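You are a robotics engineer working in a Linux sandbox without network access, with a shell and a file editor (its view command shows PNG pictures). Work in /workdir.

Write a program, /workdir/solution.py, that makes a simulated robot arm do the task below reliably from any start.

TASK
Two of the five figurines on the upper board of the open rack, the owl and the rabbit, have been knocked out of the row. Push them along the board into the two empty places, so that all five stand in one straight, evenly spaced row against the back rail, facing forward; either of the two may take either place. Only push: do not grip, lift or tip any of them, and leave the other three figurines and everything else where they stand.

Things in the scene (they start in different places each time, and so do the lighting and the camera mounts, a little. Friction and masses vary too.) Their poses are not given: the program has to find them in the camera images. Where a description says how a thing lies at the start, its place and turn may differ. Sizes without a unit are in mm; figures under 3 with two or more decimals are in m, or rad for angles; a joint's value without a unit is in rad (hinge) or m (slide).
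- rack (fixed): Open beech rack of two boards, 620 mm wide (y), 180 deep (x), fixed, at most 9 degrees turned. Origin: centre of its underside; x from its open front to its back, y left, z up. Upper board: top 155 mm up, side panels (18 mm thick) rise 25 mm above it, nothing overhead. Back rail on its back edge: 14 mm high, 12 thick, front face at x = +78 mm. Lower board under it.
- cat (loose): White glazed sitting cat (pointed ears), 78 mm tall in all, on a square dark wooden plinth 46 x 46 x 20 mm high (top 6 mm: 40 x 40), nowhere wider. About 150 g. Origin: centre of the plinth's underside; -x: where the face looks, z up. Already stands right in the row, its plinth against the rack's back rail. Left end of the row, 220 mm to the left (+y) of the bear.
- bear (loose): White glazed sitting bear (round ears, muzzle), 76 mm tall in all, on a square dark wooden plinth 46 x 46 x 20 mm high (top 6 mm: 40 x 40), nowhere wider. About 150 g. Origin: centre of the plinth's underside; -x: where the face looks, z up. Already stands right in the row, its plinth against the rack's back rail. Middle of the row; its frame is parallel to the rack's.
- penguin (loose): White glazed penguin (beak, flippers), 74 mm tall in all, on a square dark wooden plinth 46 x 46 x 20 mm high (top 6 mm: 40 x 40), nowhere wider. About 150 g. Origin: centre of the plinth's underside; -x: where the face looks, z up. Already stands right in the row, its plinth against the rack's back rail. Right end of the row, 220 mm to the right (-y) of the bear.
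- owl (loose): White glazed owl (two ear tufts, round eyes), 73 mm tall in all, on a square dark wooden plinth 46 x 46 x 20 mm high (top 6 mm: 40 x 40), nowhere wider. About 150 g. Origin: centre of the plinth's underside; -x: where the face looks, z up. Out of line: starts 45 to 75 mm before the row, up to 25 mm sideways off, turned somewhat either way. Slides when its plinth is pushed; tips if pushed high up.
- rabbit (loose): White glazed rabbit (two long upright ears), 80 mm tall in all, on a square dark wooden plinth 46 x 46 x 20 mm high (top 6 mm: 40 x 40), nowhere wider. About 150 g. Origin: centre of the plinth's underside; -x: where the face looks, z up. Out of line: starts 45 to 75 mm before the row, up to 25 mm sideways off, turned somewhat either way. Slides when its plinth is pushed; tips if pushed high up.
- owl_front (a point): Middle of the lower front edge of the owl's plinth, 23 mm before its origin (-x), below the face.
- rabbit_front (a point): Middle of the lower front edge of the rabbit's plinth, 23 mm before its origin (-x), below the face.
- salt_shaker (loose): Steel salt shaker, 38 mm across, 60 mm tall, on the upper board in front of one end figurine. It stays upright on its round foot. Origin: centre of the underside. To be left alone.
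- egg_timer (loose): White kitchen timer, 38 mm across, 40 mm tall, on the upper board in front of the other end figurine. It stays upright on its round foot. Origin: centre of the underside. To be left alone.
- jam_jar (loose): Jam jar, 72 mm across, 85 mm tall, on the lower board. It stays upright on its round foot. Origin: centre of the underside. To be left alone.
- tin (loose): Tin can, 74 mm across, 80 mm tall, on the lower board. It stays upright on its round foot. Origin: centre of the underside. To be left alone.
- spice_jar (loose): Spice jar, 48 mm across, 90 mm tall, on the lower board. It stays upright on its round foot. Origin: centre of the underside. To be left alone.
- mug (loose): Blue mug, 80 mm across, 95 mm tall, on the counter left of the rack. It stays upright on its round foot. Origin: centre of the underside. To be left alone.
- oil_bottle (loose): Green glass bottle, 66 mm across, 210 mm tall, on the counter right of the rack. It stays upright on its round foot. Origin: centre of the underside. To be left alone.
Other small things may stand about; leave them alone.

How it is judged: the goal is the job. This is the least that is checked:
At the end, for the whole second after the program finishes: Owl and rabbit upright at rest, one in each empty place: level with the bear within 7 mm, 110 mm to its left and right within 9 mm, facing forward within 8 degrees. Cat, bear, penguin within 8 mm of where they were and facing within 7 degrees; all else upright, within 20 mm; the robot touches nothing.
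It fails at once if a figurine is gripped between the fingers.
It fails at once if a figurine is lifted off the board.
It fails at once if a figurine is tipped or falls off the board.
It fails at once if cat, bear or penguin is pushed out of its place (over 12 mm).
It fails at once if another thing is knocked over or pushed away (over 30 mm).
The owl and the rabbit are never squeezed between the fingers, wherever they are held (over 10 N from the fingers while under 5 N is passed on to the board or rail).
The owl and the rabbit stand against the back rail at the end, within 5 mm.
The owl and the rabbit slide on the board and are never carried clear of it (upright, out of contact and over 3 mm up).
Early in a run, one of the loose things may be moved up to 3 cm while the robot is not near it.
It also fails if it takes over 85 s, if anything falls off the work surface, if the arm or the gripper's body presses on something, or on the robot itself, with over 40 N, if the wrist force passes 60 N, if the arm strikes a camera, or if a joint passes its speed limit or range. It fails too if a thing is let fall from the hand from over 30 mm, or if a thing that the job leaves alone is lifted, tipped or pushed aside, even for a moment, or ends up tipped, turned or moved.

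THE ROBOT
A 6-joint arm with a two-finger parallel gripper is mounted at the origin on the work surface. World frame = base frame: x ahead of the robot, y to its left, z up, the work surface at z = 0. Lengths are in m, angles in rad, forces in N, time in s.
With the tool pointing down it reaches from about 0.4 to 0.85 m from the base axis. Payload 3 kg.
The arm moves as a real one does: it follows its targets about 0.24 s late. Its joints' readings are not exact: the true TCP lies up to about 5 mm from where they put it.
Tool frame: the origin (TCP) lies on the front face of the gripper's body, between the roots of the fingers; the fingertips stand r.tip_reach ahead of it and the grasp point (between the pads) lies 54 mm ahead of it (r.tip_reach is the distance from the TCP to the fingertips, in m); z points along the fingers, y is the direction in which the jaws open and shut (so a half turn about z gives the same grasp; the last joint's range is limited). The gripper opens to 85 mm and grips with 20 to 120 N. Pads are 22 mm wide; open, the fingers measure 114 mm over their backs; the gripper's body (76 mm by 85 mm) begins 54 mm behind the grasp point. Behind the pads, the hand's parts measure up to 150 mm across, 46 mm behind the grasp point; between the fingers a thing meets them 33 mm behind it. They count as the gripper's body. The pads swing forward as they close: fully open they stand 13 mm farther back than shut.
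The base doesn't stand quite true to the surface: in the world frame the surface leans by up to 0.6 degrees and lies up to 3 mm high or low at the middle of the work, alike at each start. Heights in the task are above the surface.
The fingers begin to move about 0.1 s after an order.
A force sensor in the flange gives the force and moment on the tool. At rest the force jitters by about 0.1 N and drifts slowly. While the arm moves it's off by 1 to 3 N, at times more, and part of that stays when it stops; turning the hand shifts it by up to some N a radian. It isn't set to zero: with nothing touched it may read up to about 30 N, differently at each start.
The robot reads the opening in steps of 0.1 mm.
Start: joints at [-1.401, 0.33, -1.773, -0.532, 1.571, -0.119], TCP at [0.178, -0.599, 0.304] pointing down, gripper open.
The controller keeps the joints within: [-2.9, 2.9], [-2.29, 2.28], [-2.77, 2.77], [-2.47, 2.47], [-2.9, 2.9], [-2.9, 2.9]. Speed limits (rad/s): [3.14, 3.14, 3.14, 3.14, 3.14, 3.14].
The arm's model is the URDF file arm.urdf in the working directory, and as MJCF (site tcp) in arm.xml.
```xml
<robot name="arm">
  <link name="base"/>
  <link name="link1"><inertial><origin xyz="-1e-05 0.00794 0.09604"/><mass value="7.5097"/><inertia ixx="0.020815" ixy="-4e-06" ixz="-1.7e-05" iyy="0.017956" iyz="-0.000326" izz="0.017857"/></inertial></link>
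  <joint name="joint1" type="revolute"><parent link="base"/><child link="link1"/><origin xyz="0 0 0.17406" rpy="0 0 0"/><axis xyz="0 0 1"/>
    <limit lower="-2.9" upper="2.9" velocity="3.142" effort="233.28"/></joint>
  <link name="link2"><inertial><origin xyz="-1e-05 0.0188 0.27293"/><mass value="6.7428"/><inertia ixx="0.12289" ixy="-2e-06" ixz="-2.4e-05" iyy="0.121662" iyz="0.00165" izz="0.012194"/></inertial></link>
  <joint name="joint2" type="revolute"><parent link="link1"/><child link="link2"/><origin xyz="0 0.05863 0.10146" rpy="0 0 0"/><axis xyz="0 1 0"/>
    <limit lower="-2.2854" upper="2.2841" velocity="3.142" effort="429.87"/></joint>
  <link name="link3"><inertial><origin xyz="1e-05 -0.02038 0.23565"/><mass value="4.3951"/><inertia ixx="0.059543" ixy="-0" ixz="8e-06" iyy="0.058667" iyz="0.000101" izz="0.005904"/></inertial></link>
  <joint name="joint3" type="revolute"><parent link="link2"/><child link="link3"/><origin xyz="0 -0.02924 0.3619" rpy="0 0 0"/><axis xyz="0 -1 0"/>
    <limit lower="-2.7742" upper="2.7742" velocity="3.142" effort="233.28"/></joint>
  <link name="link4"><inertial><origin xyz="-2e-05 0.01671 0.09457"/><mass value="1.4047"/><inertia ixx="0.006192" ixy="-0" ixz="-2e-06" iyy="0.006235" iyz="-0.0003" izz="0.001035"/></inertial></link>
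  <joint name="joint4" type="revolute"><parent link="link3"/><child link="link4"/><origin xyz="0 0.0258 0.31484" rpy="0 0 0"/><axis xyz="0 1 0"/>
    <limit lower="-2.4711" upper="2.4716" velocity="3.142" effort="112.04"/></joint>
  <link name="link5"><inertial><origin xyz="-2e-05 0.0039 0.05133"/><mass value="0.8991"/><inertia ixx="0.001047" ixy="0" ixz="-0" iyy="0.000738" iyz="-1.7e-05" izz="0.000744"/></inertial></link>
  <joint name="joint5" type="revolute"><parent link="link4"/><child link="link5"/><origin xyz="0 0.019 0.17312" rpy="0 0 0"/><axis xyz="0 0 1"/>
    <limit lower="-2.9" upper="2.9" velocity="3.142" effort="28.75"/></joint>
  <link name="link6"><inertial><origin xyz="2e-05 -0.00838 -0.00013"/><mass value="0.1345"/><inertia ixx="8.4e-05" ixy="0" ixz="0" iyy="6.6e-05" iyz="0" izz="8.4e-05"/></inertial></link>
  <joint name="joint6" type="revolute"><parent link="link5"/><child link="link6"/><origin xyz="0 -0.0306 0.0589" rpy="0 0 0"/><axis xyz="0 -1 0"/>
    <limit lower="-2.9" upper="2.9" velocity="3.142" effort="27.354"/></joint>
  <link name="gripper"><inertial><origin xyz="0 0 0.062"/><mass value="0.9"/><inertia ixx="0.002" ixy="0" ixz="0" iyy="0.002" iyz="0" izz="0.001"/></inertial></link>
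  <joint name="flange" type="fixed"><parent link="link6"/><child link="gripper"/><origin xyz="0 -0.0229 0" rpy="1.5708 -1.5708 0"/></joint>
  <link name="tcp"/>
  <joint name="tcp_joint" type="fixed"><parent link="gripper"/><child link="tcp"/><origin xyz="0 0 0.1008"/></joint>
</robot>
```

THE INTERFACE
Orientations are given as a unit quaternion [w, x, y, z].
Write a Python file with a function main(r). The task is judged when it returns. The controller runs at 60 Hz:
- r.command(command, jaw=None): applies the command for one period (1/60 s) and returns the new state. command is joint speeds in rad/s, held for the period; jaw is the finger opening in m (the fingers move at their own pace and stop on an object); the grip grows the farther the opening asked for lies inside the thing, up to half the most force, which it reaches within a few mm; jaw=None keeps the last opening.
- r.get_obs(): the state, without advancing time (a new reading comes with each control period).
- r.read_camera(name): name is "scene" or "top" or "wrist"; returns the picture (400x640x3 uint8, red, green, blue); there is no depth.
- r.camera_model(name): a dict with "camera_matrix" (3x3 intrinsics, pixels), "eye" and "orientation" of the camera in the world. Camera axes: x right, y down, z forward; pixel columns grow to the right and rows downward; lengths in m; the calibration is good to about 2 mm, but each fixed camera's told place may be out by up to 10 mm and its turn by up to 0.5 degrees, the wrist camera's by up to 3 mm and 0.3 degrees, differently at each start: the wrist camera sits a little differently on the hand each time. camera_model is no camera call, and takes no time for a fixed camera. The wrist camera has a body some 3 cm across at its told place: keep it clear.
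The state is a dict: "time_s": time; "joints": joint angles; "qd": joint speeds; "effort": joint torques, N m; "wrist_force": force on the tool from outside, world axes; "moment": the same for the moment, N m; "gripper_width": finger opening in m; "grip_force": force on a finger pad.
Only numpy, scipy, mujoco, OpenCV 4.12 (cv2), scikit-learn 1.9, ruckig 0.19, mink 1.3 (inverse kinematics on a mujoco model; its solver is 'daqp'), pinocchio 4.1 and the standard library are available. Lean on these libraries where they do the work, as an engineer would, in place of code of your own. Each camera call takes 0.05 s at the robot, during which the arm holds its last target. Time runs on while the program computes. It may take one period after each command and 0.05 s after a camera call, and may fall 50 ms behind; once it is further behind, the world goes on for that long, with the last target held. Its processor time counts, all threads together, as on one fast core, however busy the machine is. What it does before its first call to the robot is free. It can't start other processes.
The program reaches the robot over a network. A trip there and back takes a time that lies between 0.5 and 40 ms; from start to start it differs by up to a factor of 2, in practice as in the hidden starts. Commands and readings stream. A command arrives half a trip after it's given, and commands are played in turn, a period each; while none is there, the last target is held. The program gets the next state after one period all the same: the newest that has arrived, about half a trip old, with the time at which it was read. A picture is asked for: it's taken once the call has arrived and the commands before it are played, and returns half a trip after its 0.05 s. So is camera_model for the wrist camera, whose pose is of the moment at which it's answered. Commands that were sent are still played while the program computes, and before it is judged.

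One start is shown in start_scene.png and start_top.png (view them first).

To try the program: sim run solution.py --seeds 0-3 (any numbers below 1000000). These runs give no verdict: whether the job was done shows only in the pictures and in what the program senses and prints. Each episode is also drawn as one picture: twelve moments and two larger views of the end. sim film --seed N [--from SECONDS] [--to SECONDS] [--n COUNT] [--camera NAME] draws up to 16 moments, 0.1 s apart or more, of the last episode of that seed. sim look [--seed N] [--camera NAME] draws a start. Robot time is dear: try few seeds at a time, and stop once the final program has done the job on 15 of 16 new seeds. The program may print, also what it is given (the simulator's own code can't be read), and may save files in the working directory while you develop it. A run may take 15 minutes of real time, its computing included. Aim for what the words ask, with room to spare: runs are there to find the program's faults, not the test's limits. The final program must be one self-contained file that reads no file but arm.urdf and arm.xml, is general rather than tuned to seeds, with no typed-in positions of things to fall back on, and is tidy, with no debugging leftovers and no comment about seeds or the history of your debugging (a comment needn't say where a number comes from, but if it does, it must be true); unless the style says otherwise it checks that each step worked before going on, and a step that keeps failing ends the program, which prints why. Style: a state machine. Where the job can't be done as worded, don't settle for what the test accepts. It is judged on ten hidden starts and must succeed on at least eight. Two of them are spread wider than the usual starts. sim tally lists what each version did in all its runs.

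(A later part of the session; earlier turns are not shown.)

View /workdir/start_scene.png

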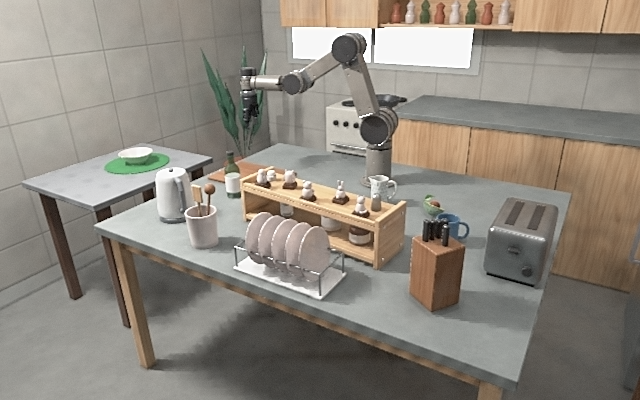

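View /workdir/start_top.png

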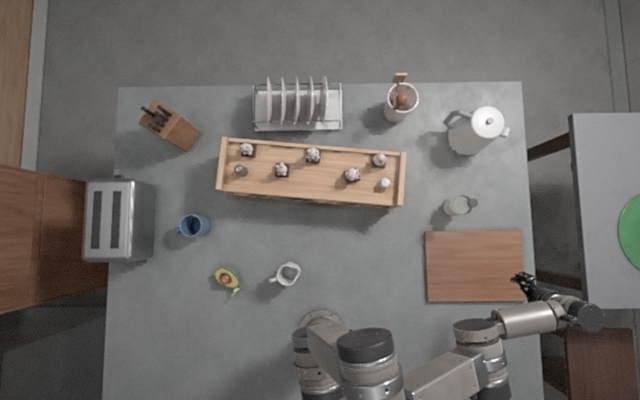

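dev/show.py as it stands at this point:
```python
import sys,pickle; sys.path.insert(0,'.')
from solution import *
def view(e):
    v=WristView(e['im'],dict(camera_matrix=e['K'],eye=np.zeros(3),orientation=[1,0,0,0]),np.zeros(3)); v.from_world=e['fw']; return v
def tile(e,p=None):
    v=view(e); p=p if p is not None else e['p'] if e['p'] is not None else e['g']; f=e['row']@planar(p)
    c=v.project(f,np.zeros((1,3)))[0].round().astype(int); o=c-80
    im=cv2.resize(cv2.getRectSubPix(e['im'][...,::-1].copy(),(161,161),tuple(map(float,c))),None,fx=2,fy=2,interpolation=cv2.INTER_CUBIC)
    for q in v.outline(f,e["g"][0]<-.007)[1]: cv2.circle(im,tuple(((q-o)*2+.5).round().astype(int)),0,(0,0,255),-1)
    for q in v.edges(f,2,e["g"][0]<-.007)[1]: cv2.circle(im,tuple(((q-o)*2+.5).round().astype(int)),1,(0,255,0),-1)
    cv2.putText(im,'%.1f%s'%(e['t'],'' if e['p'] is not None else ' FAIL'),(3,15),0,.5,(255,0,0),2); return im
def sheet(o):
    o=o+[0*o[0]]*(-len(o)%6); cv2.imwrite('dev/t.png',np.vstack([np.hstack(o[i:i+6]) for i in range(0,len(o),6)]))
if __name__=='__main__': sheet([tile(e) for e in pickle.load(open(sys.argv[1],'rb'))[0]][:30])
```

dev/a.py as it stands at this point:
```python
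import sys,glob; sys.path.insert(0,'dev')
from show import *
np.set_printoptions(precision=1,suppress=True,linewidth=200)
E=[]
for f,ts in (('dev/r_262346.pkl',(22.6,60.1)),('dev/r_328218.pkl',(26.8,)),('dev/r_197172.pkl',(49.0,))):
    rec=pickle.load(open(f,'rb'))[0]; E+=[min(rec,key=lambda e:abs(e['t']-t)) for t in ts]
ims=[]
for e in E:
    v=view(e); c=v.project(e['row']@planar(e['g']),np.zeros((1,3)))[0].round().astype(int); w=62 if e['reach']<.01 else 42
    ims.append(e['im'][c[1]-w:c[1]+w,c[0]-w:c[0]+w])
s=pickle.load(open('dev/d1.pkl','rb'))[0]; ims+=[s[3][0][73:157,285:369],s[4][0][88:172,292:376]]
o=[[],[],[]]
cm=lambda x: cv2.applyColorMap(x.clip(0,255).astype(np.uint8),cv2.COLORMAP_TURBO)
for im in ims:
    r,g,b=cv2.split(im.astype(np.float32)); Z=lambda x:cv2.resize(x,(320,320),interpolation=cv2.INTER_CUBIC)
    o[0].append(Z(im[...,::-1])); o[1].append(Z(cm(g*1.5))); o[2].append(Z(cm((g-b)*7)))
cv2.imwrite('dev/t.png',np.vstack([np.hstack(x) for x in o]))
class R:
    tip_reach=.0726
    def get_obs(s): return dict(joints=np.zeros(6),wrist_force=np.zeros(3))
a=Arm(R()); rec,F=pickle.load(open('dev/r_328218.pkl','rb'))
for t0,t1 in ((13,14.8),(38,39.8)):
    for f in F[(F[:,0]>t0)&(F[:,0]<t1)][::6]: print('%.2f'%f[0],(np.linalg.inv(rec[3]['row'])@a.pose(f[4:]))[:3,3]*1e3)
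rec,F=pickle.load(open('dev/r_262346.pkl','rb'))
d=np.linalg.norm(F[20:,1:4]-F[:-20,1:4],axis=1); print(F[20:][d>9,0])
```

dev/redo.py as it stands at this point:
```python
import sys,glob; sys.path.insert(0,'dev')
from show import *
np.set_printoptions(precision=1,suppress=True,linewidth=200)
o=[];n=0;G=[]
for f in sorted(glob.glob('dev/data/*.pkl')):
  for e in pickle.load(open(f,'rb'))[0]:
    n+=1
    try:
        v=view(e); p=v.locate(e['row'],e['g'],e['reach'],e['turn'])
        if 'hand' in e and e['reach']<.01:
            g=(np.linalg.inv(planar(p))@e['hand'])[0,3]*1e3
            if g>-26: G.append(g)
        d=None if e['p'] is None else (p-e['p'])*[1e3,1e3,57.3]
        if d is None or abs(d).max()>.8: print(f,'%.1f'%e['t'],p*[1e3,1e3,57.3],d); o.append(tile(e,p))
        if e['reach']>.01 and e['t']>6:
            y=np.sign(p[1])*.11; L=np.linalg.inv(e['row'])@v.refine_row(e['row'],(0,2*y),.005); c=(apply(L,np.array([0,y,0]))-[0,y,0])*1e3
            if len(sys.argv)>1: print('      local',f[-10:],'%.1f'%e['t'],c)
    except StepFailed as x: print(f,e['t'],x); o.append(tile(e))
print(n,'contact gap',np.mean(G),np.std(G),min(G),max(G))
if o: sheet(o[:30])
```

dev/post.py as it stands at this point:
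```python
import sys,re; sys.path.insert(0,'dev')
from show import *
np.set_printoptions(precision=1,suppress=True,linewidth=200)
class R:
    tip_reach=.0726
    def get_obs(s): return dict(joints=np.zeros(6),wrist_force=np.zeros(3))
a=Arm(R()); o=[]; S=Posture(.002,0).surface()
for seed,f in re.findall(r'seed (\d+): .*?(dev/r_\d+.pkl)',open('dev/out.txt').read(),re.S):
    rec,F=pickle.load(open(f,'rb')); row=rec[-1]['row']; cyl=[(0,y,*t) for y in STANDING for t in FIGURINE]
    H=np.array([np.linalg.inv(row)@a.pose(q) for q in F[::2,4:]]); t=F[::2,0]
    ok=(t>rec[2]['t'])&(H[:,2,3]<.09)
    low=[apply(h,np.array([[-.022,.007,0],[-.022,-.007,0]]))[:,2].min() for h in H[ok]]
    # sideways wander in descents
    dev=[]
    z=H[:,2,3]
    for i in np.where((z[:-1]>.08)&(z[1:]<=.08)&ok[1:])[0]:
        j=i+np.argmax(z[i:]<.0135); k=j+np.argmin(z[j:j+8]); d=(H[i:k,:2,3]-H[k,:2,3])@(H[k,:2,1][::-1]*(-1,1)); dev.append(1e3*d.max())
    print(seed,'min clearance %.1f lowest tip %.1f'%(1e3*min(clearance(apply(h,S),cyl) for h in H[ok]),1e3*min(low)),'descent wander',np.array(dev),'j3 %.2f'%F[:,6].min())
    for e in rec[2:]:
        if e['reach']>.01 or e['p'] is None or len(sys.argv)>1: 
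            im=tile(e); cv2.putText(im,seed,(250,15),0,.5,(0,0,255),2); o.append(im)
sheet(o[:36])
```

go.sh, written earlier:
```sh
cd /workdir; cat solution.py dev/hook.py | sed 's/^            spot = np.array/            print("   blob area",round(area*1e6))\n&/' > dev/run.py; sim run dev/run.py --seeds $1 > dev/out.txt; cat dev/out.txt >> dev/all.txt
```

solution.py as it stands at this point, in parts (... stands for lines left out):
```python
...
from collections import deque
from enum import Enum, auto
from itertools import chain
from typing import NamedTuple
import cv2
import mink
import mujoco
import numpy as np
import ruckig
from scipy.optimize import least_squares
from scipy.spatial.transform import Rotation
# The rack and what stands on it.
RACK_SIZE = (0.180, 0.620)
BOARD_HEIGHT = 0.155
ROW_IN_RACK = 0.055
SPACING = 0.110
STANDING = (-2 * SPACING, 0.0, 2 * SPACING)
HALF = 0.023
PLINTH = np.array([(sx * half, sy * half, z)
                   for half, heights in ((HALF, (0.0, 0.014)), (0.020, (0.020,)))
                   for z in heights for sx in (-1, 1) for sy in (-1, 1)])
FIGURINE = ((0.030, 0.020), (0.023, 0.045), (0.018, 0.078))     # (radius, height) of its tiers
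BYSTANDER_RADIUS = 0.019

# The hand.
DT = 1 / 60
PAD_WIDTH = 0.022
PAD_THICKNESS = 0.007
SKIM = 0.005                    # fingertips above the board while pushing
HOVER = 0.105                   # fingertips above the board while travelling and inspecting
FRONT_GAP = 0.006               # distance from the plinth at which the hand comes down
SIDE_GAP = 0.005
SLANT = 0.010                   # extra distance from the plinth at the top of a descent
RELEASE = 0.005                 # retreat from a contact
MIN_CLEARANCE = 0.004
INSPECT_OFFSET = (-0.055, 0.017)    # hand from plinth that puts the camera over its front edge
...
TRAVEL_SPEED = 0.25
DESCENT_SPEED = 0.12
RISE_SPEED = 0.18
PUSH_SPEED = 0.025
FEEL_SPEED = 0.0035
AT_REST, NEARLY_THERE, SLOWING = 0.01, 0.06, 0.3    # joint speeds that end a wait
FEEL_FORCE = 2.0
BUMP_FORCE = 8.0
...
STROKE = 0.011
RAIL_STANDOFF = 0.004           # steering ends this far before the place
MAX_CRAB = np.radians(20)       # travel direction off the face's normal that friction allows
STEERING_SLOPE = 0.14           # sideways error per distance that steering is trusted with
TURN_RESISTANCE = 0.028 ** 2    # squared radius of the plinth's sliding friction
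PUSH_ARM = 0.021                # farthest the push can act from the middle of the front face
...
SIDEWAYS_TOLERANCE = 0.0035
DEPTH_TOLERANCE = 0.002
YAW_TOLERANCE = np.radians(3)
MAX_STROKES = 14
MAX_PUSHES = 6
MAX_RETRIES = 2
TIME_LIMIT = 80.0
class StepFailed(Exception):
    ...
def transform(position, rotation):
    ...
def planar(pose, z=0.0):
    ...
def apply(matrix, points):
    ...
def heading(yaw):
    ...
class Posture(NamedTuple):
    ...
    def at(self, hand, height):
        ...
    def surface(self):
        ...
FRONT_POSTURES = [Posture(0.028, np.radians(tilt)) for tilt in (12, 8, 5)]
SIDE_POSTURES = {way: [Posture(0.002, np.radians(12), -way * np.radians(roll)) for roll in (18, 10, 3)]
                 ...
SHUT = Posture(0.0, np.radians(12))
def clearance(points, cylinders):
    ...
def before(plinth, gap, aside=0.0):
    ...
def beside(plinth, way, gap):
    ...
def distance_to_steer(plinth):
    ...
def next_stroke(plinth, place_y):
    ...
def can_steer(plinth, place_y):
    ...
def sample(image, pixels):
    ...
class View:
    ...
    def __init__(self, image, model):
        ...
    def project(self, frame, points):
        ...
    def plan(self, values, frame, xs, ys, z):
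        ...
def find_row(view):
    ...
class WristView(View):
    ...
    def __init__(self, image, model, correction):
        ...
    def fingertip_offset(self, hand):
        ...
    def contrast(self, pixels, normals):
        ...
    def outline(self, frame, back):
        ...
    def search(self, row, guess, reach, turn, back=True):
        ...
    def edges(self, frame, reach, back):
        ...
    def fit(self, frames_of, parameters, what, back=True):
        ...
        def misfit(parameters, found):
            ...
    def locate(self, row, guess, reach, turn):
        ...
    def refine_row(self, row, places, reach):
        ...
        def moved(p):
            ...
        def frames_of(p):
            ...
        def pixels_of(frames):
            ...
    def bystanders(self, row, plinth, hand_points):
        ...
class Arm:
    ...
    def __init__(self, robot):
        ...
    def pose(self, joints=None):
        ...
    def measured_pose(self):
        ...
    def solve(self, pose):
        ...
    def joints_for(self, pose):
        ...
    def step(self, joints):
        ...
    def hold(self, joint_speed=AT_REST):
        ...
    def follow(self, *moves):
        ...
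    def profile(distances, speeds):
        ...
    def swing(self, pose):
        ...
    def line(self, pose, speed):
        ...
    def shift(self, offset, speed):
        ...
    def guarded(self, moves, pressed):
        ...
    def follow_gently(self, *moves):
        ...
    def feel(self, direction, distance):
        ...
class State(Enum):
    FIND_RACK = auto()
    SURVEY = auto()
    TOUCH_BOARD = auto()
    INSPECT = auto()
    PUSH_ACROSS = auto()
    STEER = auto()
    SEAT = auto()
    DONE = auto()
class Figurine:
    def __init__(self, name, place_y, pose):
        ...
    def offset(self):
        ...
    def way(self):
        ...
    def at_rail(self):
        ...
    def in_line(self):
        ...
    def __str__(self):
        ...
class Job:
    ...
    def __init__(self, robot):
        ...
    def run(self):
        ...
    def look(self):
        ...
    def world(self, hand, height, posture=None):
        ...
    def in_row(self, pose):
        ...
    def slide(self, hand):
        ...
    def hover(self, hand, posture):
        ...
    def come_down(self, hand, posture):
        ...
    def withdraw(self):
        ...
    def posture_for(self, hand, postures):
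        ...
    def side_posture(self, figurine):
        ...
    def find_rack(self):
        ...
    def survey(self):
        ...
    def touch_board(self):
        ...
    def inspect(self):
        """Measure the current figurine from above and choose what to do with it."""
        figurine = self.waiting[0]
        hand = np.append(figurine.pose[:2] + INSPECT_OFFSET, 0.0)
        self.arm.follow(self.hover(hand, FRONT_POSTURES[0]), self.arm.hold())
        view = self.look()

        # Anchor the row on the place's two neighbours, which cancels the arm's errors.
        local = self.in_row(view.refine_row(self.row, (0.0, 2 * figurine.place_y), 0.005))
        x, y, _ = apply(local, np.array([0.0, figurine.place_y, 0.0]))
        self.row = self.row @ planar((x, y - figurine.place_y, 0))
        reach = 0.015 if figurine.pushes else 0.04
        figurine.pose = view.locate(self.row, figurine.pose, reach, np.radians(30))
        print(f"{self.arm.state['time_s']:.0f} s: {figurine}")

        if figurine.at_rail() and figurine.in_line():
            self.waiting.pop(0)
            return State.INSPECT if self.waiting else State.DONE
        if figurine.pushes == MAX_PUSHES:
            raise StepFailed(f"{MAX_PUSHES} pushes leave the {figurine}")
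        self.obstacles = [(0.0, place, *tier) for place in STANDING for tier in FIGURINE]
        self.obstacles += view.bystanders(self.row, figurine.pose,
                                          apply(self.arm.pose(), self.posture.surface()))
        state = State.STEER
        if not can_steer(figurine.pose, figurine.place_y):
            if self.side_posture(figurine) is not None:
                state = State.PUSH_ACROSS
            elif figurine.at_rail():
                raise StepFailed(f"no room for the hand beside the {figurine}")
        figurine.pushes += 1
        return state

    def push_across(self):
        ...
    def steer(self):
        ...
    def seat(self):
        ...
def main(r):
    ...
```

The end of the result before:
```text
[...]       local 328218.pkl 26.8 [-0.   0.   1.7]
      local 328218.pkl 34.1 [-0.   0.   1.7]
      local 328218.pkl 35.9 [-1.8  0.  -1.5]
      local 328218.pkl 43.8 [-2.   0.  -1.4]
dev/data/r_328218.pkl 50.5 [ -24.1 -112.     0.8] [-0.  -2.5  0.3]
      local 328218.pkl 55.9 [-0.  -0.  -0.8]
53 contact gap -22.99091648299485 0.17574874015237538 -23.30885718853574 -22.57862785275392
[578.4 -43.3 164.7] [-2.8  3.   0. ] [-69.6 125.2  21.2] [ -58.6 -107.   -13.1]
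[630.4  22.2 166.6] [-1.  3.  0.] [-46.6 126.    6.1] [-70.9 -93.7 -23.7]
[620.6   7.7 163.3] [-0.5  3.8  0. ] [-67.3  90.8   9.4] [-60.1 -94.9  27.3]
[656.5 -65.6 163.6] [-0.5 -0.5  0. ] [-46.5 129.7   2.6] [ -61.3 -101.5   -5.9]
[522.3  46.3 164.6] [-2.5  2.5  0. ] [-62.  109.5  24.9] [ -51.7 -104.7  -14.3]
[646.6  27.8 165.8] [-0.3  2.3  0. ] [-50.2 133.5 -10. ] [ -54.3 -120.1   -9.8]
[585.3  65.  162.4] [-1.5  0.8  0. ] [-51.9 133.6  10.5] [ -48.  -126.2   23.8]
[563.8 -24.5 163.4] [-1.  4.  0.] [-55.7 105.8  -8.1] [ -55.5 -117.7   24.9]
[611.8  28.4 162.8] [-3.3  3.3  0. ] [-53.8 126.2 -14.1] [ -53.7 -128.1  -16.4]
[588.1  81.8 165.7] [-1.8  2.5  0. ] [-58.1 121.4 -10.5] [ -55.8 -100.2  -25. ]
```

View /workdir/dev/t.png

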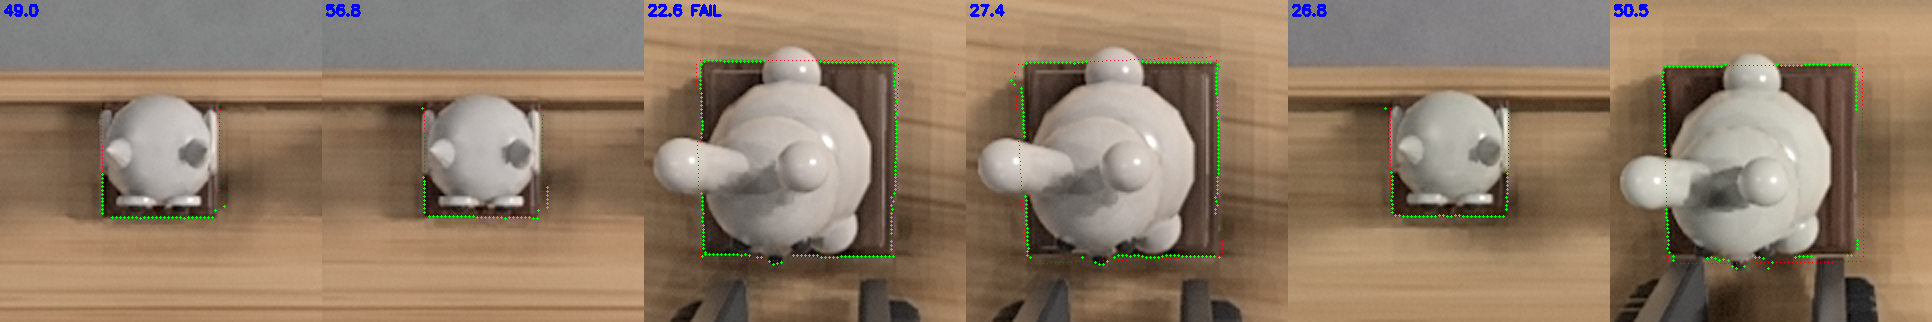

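```bash
cd /workdir; cat > dev/a.py <<'E'
import sys,glob; sys.path.insert(0,'dev')
from show import *
np.set_printoptions(precision=2,suppress=True,linewidth=200)
for f in sorted(glob.glob('dev/data/*.pkl')):
  S={0:[],1:[]}
  for e in pickle.load(open(f,'rb'))[0][2:]:
    v=view(e); p=e['p'] if e['p'] is not None else e['g']
    if p[0]>-.007: continue
    try: q=v.fit(lambda p:[e['row']@planar(p[:3])@np.diag([p[3],p[4],1,1])],np.r_[p,.98,.98],'x'); S[e['reach']>.01].append(q[3:]*23)
    except StepFailed: pass
  print(f,'low',np.median(S[0],0),np.std(S[0],0),'hover',np.median(S[1],0),np.std(S[1],0))
E
python3 dev/a.py
```

```text
dev/data/r_197172.pkl low [22.24 22.21] [0.28 0.06] hover [22.56 22.44] [0.12 0.04]
dev/data/r_262346.pkl low [22.26 22.23] [0.13 0.07] hover [22.39 22.34] [0.04 0.05]
dev/data/r_328218.pkl low [22.42 22.46] [0.18 0.36] hover [22.24 22.18] [0.2  0.19]
```

```bash
cd /workdir; python3 - <<'E'
s=open('solution.py').read()
def rep(a,b):
    global s
    assert s.count(a)>=1,a
    s=s.replace(a,b)
rep("PLINTH = np.array([(sx * half, sy * half, z)","OUTLINE_INSET = 0.0007          # a plinth's outline shows this far inside its true size\nPLINTH = np.array([(sx * (half - OUTLINE_INSET), sy * (half - OUTLINE_INSET), z)")
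rep("x, y, _ = apply(local","x, y, z = apply(local")
rep("planar((x, y - figurine.place_y, 0))","planar((x, y - figurine.place_y, 0), z)")
open('solution.py','w').write(s)
E
python3 dev/redo.py; sh dev/go.sh 2-5; grep -v -e 'blob' -e drawn dev/out.txt; python3 dev/post.py
```

View /workdir/dev/t.png

```text
dev/data/r_197172.pkl 49.0 [  -0.2 -109.8   -0.1] [-0.7 -3.6 -0.1]
dev/data/r_197172.pkl 56.8 [  -0.4 -109.9   -0.6] [-0.7 -3.3 -0. ]
dev/data/r_262346.pkl 3.2 [-70.3 -94.  -23. ] [0.9 0.3 1. ]
dev/data/r_262346.pkl 22.6 [-43.6 111.1   7.3] None
dev/data/r_262346.pkl 27.4 [-43.7 110.9   7.3] [ 0.3 -0.3 -2.4]
dev/data/r_328218.pkl 3.2 [-62.  108.7  25.9] [-0.  -0.8  0.8]
dev/data/r_328218.pkl 26.8 [ -0.7 111.1  -0.2] [ 3.8 -0.  -0.6]
dev/data/r_328218.pkl 48.5 [ -41.9 -107.8   -2.2] [ 0.6 -1.  -0.2]
dev/data/r_328218.pkl 49.6 [ -32.7 -108.4    0.7] [ 0.7 -1.1  0.1]
dev/data/r_328218.pkl 50.5 [ -23.4 -110.8    0.7] [ 0.7 -1.3  0.2]
53 contact gap -23.66162015848281 0.17743591029876507 -24.0218233079858 -23.266589802278393
seed 2: ran (48.1 s, 0.78 s of it while the program computed)
  peaks (forces smoothed over 0.04 s; joint_speed as a share of its limit): {'wrist_N': 9.88, 'joint_speed': 0.5}
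  printed:
       8.4 feel [-89.6  -5.5   2.5] corr [-1.  4.  0.]
    11 s: left figurine 55.1 mm before its place, -3.8 mm left of it, turned -8.1 deg
       posture [12.  0.] 60.8 [-72.4 239.6  19.   40. ]
       13.8 seen [-54.9 105.8  -7.8] d [ 0.2 -0.4  0.3] hand [-28.6   0.3  10.5]
       15.9 seen [-43.6 108.3  -0.3] d [ 1.  -0.9  0.1] hand [-23.9   0.9   9.8]
       17.3 seen [-22.9 109.9   0.1] d [ 1.  -0.1  0.1] hand [-24.    1.1  10.1]
       21.0 feel [-22.9 109.8  10. ] corr [-0.8  3.7 -2.1]
    23 s: left figurine 0.9 mm before its place, -0.1 mm left of it, turned -0.2 deg
    25 s: right figurine 54.8 mm before its place, -5.2 mm left of it, turned 24.2 deg
       posture [ 12. -18.] 20.8 [ -80.5 -240.    19.    60. ]
       posture [ 12. -18.] 20.8 [ -80.5 -240.    19.    60. ]
    33 s: right figurine 54.3 mm before its place, -1.5 mm left of it, turned 21.9 deg
       posture [12.  0.] 28.9 [ -80.8 -239.3   19.    60. ]
       35.9 seen [ -53.9 -111.3   22.1] d [0.4 0.1 0.1] hand [-29.   -0.4  10.5]
       38.1 seen [ -42.5 -110.7   13.2] d [1.  0.4 0.2] hand [-23.9  -0.3  10. ]
       39.5 seen [ -31.6 -111.4    4. ] d [1.1 0.3 0.3] hand [-24.   -0.3  10.1]
       40.6 seen [ -21.4 -110.7    0.3] d [1.1 0.3 0.3] hand [-24.   -0.5  10.1]
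       44.4 feel [ -22.8 -110.3   10. ] corr [-0.8  3.7 -2.1]
    47 s: right figurine 1.0 mm before its place, 0.5 mm left of it, turned 0.0 deg
    Done: both figurines stand in the row.
    dev/r_404700.pkl
seed 3: ran (57.55 s, 0.77 s of it while the program computed)
  peaks (forces smoothed over 0.04 s; joint_speed as a share of its limit): {'wrist_N': 8.77, 'joint_speed': 0.49}
  printed:
       9.1 feel [-89.6  10.7   0.4] corr [-2.   2.8  0. ]
    12 s: left figurine 57.6 mm before its place, 12.1 mm left of it, turned -11.9 deg
       posture [12. 18.] 24.8 [-83.8 235.2  19.   40. ]
       posture [12. 18.] 24.8 [-83.8 235.2  19.   40. ]
    20 s: left figurine 56.3 mm before its place, 2.8 mm left of it, turned -5.8 deg
       posture [12.  0.] 51.7 [-83.7 235.1  19.   40. ]
       22.6 seen [-55.6 111.9  -5.8] d [ 0.7 -1.   0.1] hand [-29.2   0.9  10.5]
       24.6 seen [-44.  112.6  -0.1] d [ 1.3  0.  -0.1] hand [-24.4  -0.1   9.6]
       25.6 seen [-32.6 111.9  -0. ] d [ 1.5  0.6 -0. ] hand [-24.4  -0.5  10.4]
       26.9 seen [-17.1 110.2   0.1] d [1.3 0.2 0.1] hand [-24.3  -0.8  10.1]
       30.4 feel [-23.  109.9  10. ] corr [-1.5  2.2 -4.2]
    33 s: left figurine 0.9 mm before its place, 1.8 mm left of it, turned 0.1 deg
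    34 s: right figurine 55.4 mm before its place, 9.6 mm left of it, turned -25.5 deg
       posture [12. 18.] 22.6 [ -80.9 -239.2   19.    60. ]
       posture [12. 18.] 22.6 [ -80.9 -239.2   19.    60. ]
    43 s: right figurine 54.1 mm before its place, 2.0 mm left of it, turned -22.9 deg
       posture [12.  0.] 53.5 [ -81.3 -239.4   19.    60. ]
       45.4 seen [ -54.1 -109.   -22.7] d [-0.1 -1.   0.2] hand [-29.1   2.7  10.6]
       47.6 seen [ -42.4 -109.4  -13.4] d [ 1.3 -0.1  0.3] hand [-24.1  -0.1  10.1]
       49.0 seen [ -31.3 -108.4   -3.9] d [1.3 0.1 0.1] hand [-24.1  -0.2  10.1]
       50.1 seen [ -21.1 -108.9    0.4] d [1.3 0.  0.4] hand [-24.2  -0.1  10.1]
       53.9 feel [ -23.1 -110.2   10. ] corr [-1.5  2.2 -4.2]
    56 s: right figurine 0.8 mm before its place, 1.1 mm left of it, turned 0.2 deg
    Done: both figurines stand in the row.
    dev/r_438509.pkl
seed 4: ran (65.53 s, 0.82 s of it while the program computed)
  peaks (forces smoothed over 0.04 s; joint_speed as a share of its limit): {'wrist_N': 7.84, 'joint_speed': 0.51}
  printed:
       8.3 feel [-89.7   4.3   3.6] corr [-1.5  0.8  0. ]
    11 s: left figurine 51.3 mm before its place, 24.4 mm left of it, turned 10.4 deg
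       posture [12. 18.] 16.6 [-76.1 233.1  19.   40. ]
       posture [12. 18.] 16.6 [-76.1 233.1  19.   40. ]
    20 s: left figurine 49.3 mm before its place, -1.1 mm left of it, turned 11.0 deg
       posture [12.  0.] 63.1 [-74.  227.5  19.   40. ]
       22.2 seen [-48.1 109.3  10. ] d [ 1.2  0.4 -1. ] hand [-29.6  -0.6  10.9]
       24.4 seen [-41.5 108.6   2.3] d [-2.4  0.8  0.7] hand [-20.4  -0.6  10.1]
       25.2 seen [-34.7 109.1   0.8] d [-2.5  0.2  0.8] hand [-20.5  -0.6  10.1]
       26.4 seen [-22.1 110.8   0.7] d [-2.7  0.9  0.7] hand [-20.6  -0.5  10.1]
       31.4 feel [-18.3 110.7  10.1] corr [-1.4  0.6 -1. ]
    34 s: left figurine 1.4 mm before its place, 5.2 mm left of it, turned -0.3 deg
       posture [12. 18.] 8.6 [-66.  220.5  19.   60. ]
       posture [12. 18.] 8.6 [-66.  220.5  19.   60. ]
    42 s: left figurine -0.2 mm before its place, -1.4 mm left of it, turned 0.2 deg
    43 s: right figurine 47.9 mm before its place, -15.9 mm left of it, turned 24.1 deg
       posture [ 12. -18.] 14.0 [ -81.5 -236.4   19.    60. ]
       posture [ 12. -18.] 14.0 [ -81.5 -236.4   19.    60. ]
    52 s: right figurine 45.4 mm before its place, -1.5 mm left of it, turned 18.4 deg
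       posture [12.  0.] 27.6 [ -81.8 -236.2   19.    60. ]
       54.6 seen [ -44.9 -111.6   18.2] d [ 0.4 -0.1 -0.2] hand [-28.9  -0.4  10.5]
       56.9 seen [ -33.5 -111.1    7.8] d [ 1.1  0.5 -0.1] hand [-24.   -0.5  10. ]
       58.1 seen [ -22.4 -111.5    0.1] d [ 1.4 -0.   0.1] hand [-24.   -0.4  10.4]
       61.9 feel [ -23.3 -110.    10. ] corr [-1.4  0.6 -1. ]
    64 s: right figurine 1.2 mm before its place, 1.1 mm left of it, turned 0.1 deg
    Done: both figurines stand in the row.
    dev/r_397131.pkl
seed 5: ran (53.57 s, 0.77 s of it while the program computed)
  peaks (forces smoothed over 0.04 s; joint_speed as a share of its limit): {'wrist_N': 8.98, 'joint_speed': 0.49}
  printed:
       8.3 feel [-89.6  14.3   2.4] corr [-0.8 -0.3  0. ]
    11 s: left figurine 45.9 mm before its place, 20.2 mm left of it, turned 2.7 deg
       posture [12. 18.] 14.1 [-73.7 234.9  19.   60. ]
       posture [12. 18.] 14.1 [-73.7 234.9  19.   60. ]
    20 s: left figurine 46.0 mm before its place, 1.1 mm left of it, turned 2.3 deg
       posture [12.  0.] 47.0 [-73.4 233.9  19.   60. ]
       22.0 seen [-45.9 111.    2.5] d [ 0.  -0.2  0.2] hand [-28.4  -0.1  10.6]
       24.3 seen [-24.  109.5   0.1] d [ 1.  -0.5  0.1] hand [-23.9   0.2  10.1]
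       28.1 feel [-23.3 110.6  10.1] corr [-0.5 -0.5 -2.2]
    30 s: left figurine -0.1 mm before its place, 0.9 mm left of it, turned -0.2 deg
    32 s: right figurine 60.6 mm before its place, 8.9 mm left of it, turned -6.0 deg
       posture [12. 18.] 30.1 [ -85.9 -238.4   19.    40. ]
       posture [12. 18.] 30.1 [ -85.9 -238.4   19.    40. ]
    40 s: right figurine 59.2 mm before its place, 1.2 mm left of it, turned -1.8 deg
       posture [12.  0.] 62.3 [ -86.  -237.1   19.    40. ]
       42.7 seen [ -58.9 -108.9   -1.5] d [ 0.3 -0.1  0.2] hand [-29.   -0.7  10.5]
       44.9 seen [ -39.6 -110.1   -0. ] d [ 1.  -0.7 -0. ] hand [-24.1   0.3  10.1]
       46.2 seen [ -20.6 -109.3    0.1] d [1.2 0.7 0.1] hand [-24.    0.3  10.2]
       49.9 feel [ -23.3 -110.1   10.1] corr [-0.5 -0.5 -2.2]
    52 s: right figurine -0.0 mm before its place, 0.5 mm left of it, turned -0.6 deg
    Done: both figurines stand in the row.
    dev/r_322413.pkl
4 run
2 min clearance 24.6 lowest tip 3.3 descent wander [ 1.4 -0.  -0.1] j3 -2.57
3 min clearance 21.5 lowest tip 2.3 descent wander [-0.1  1.1 -0.1  2.1] j3 -2.47
4 min clearance 8.1 lowest tip 3.2 descent wander [-0.2 33.9 -0.4 -0.1  0. ] j3 -2.48
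5 min clearance 11.9 lowest tip 2.5 descent wander [-0.2  0.9 -0.   0.4] j3 -2.28
```

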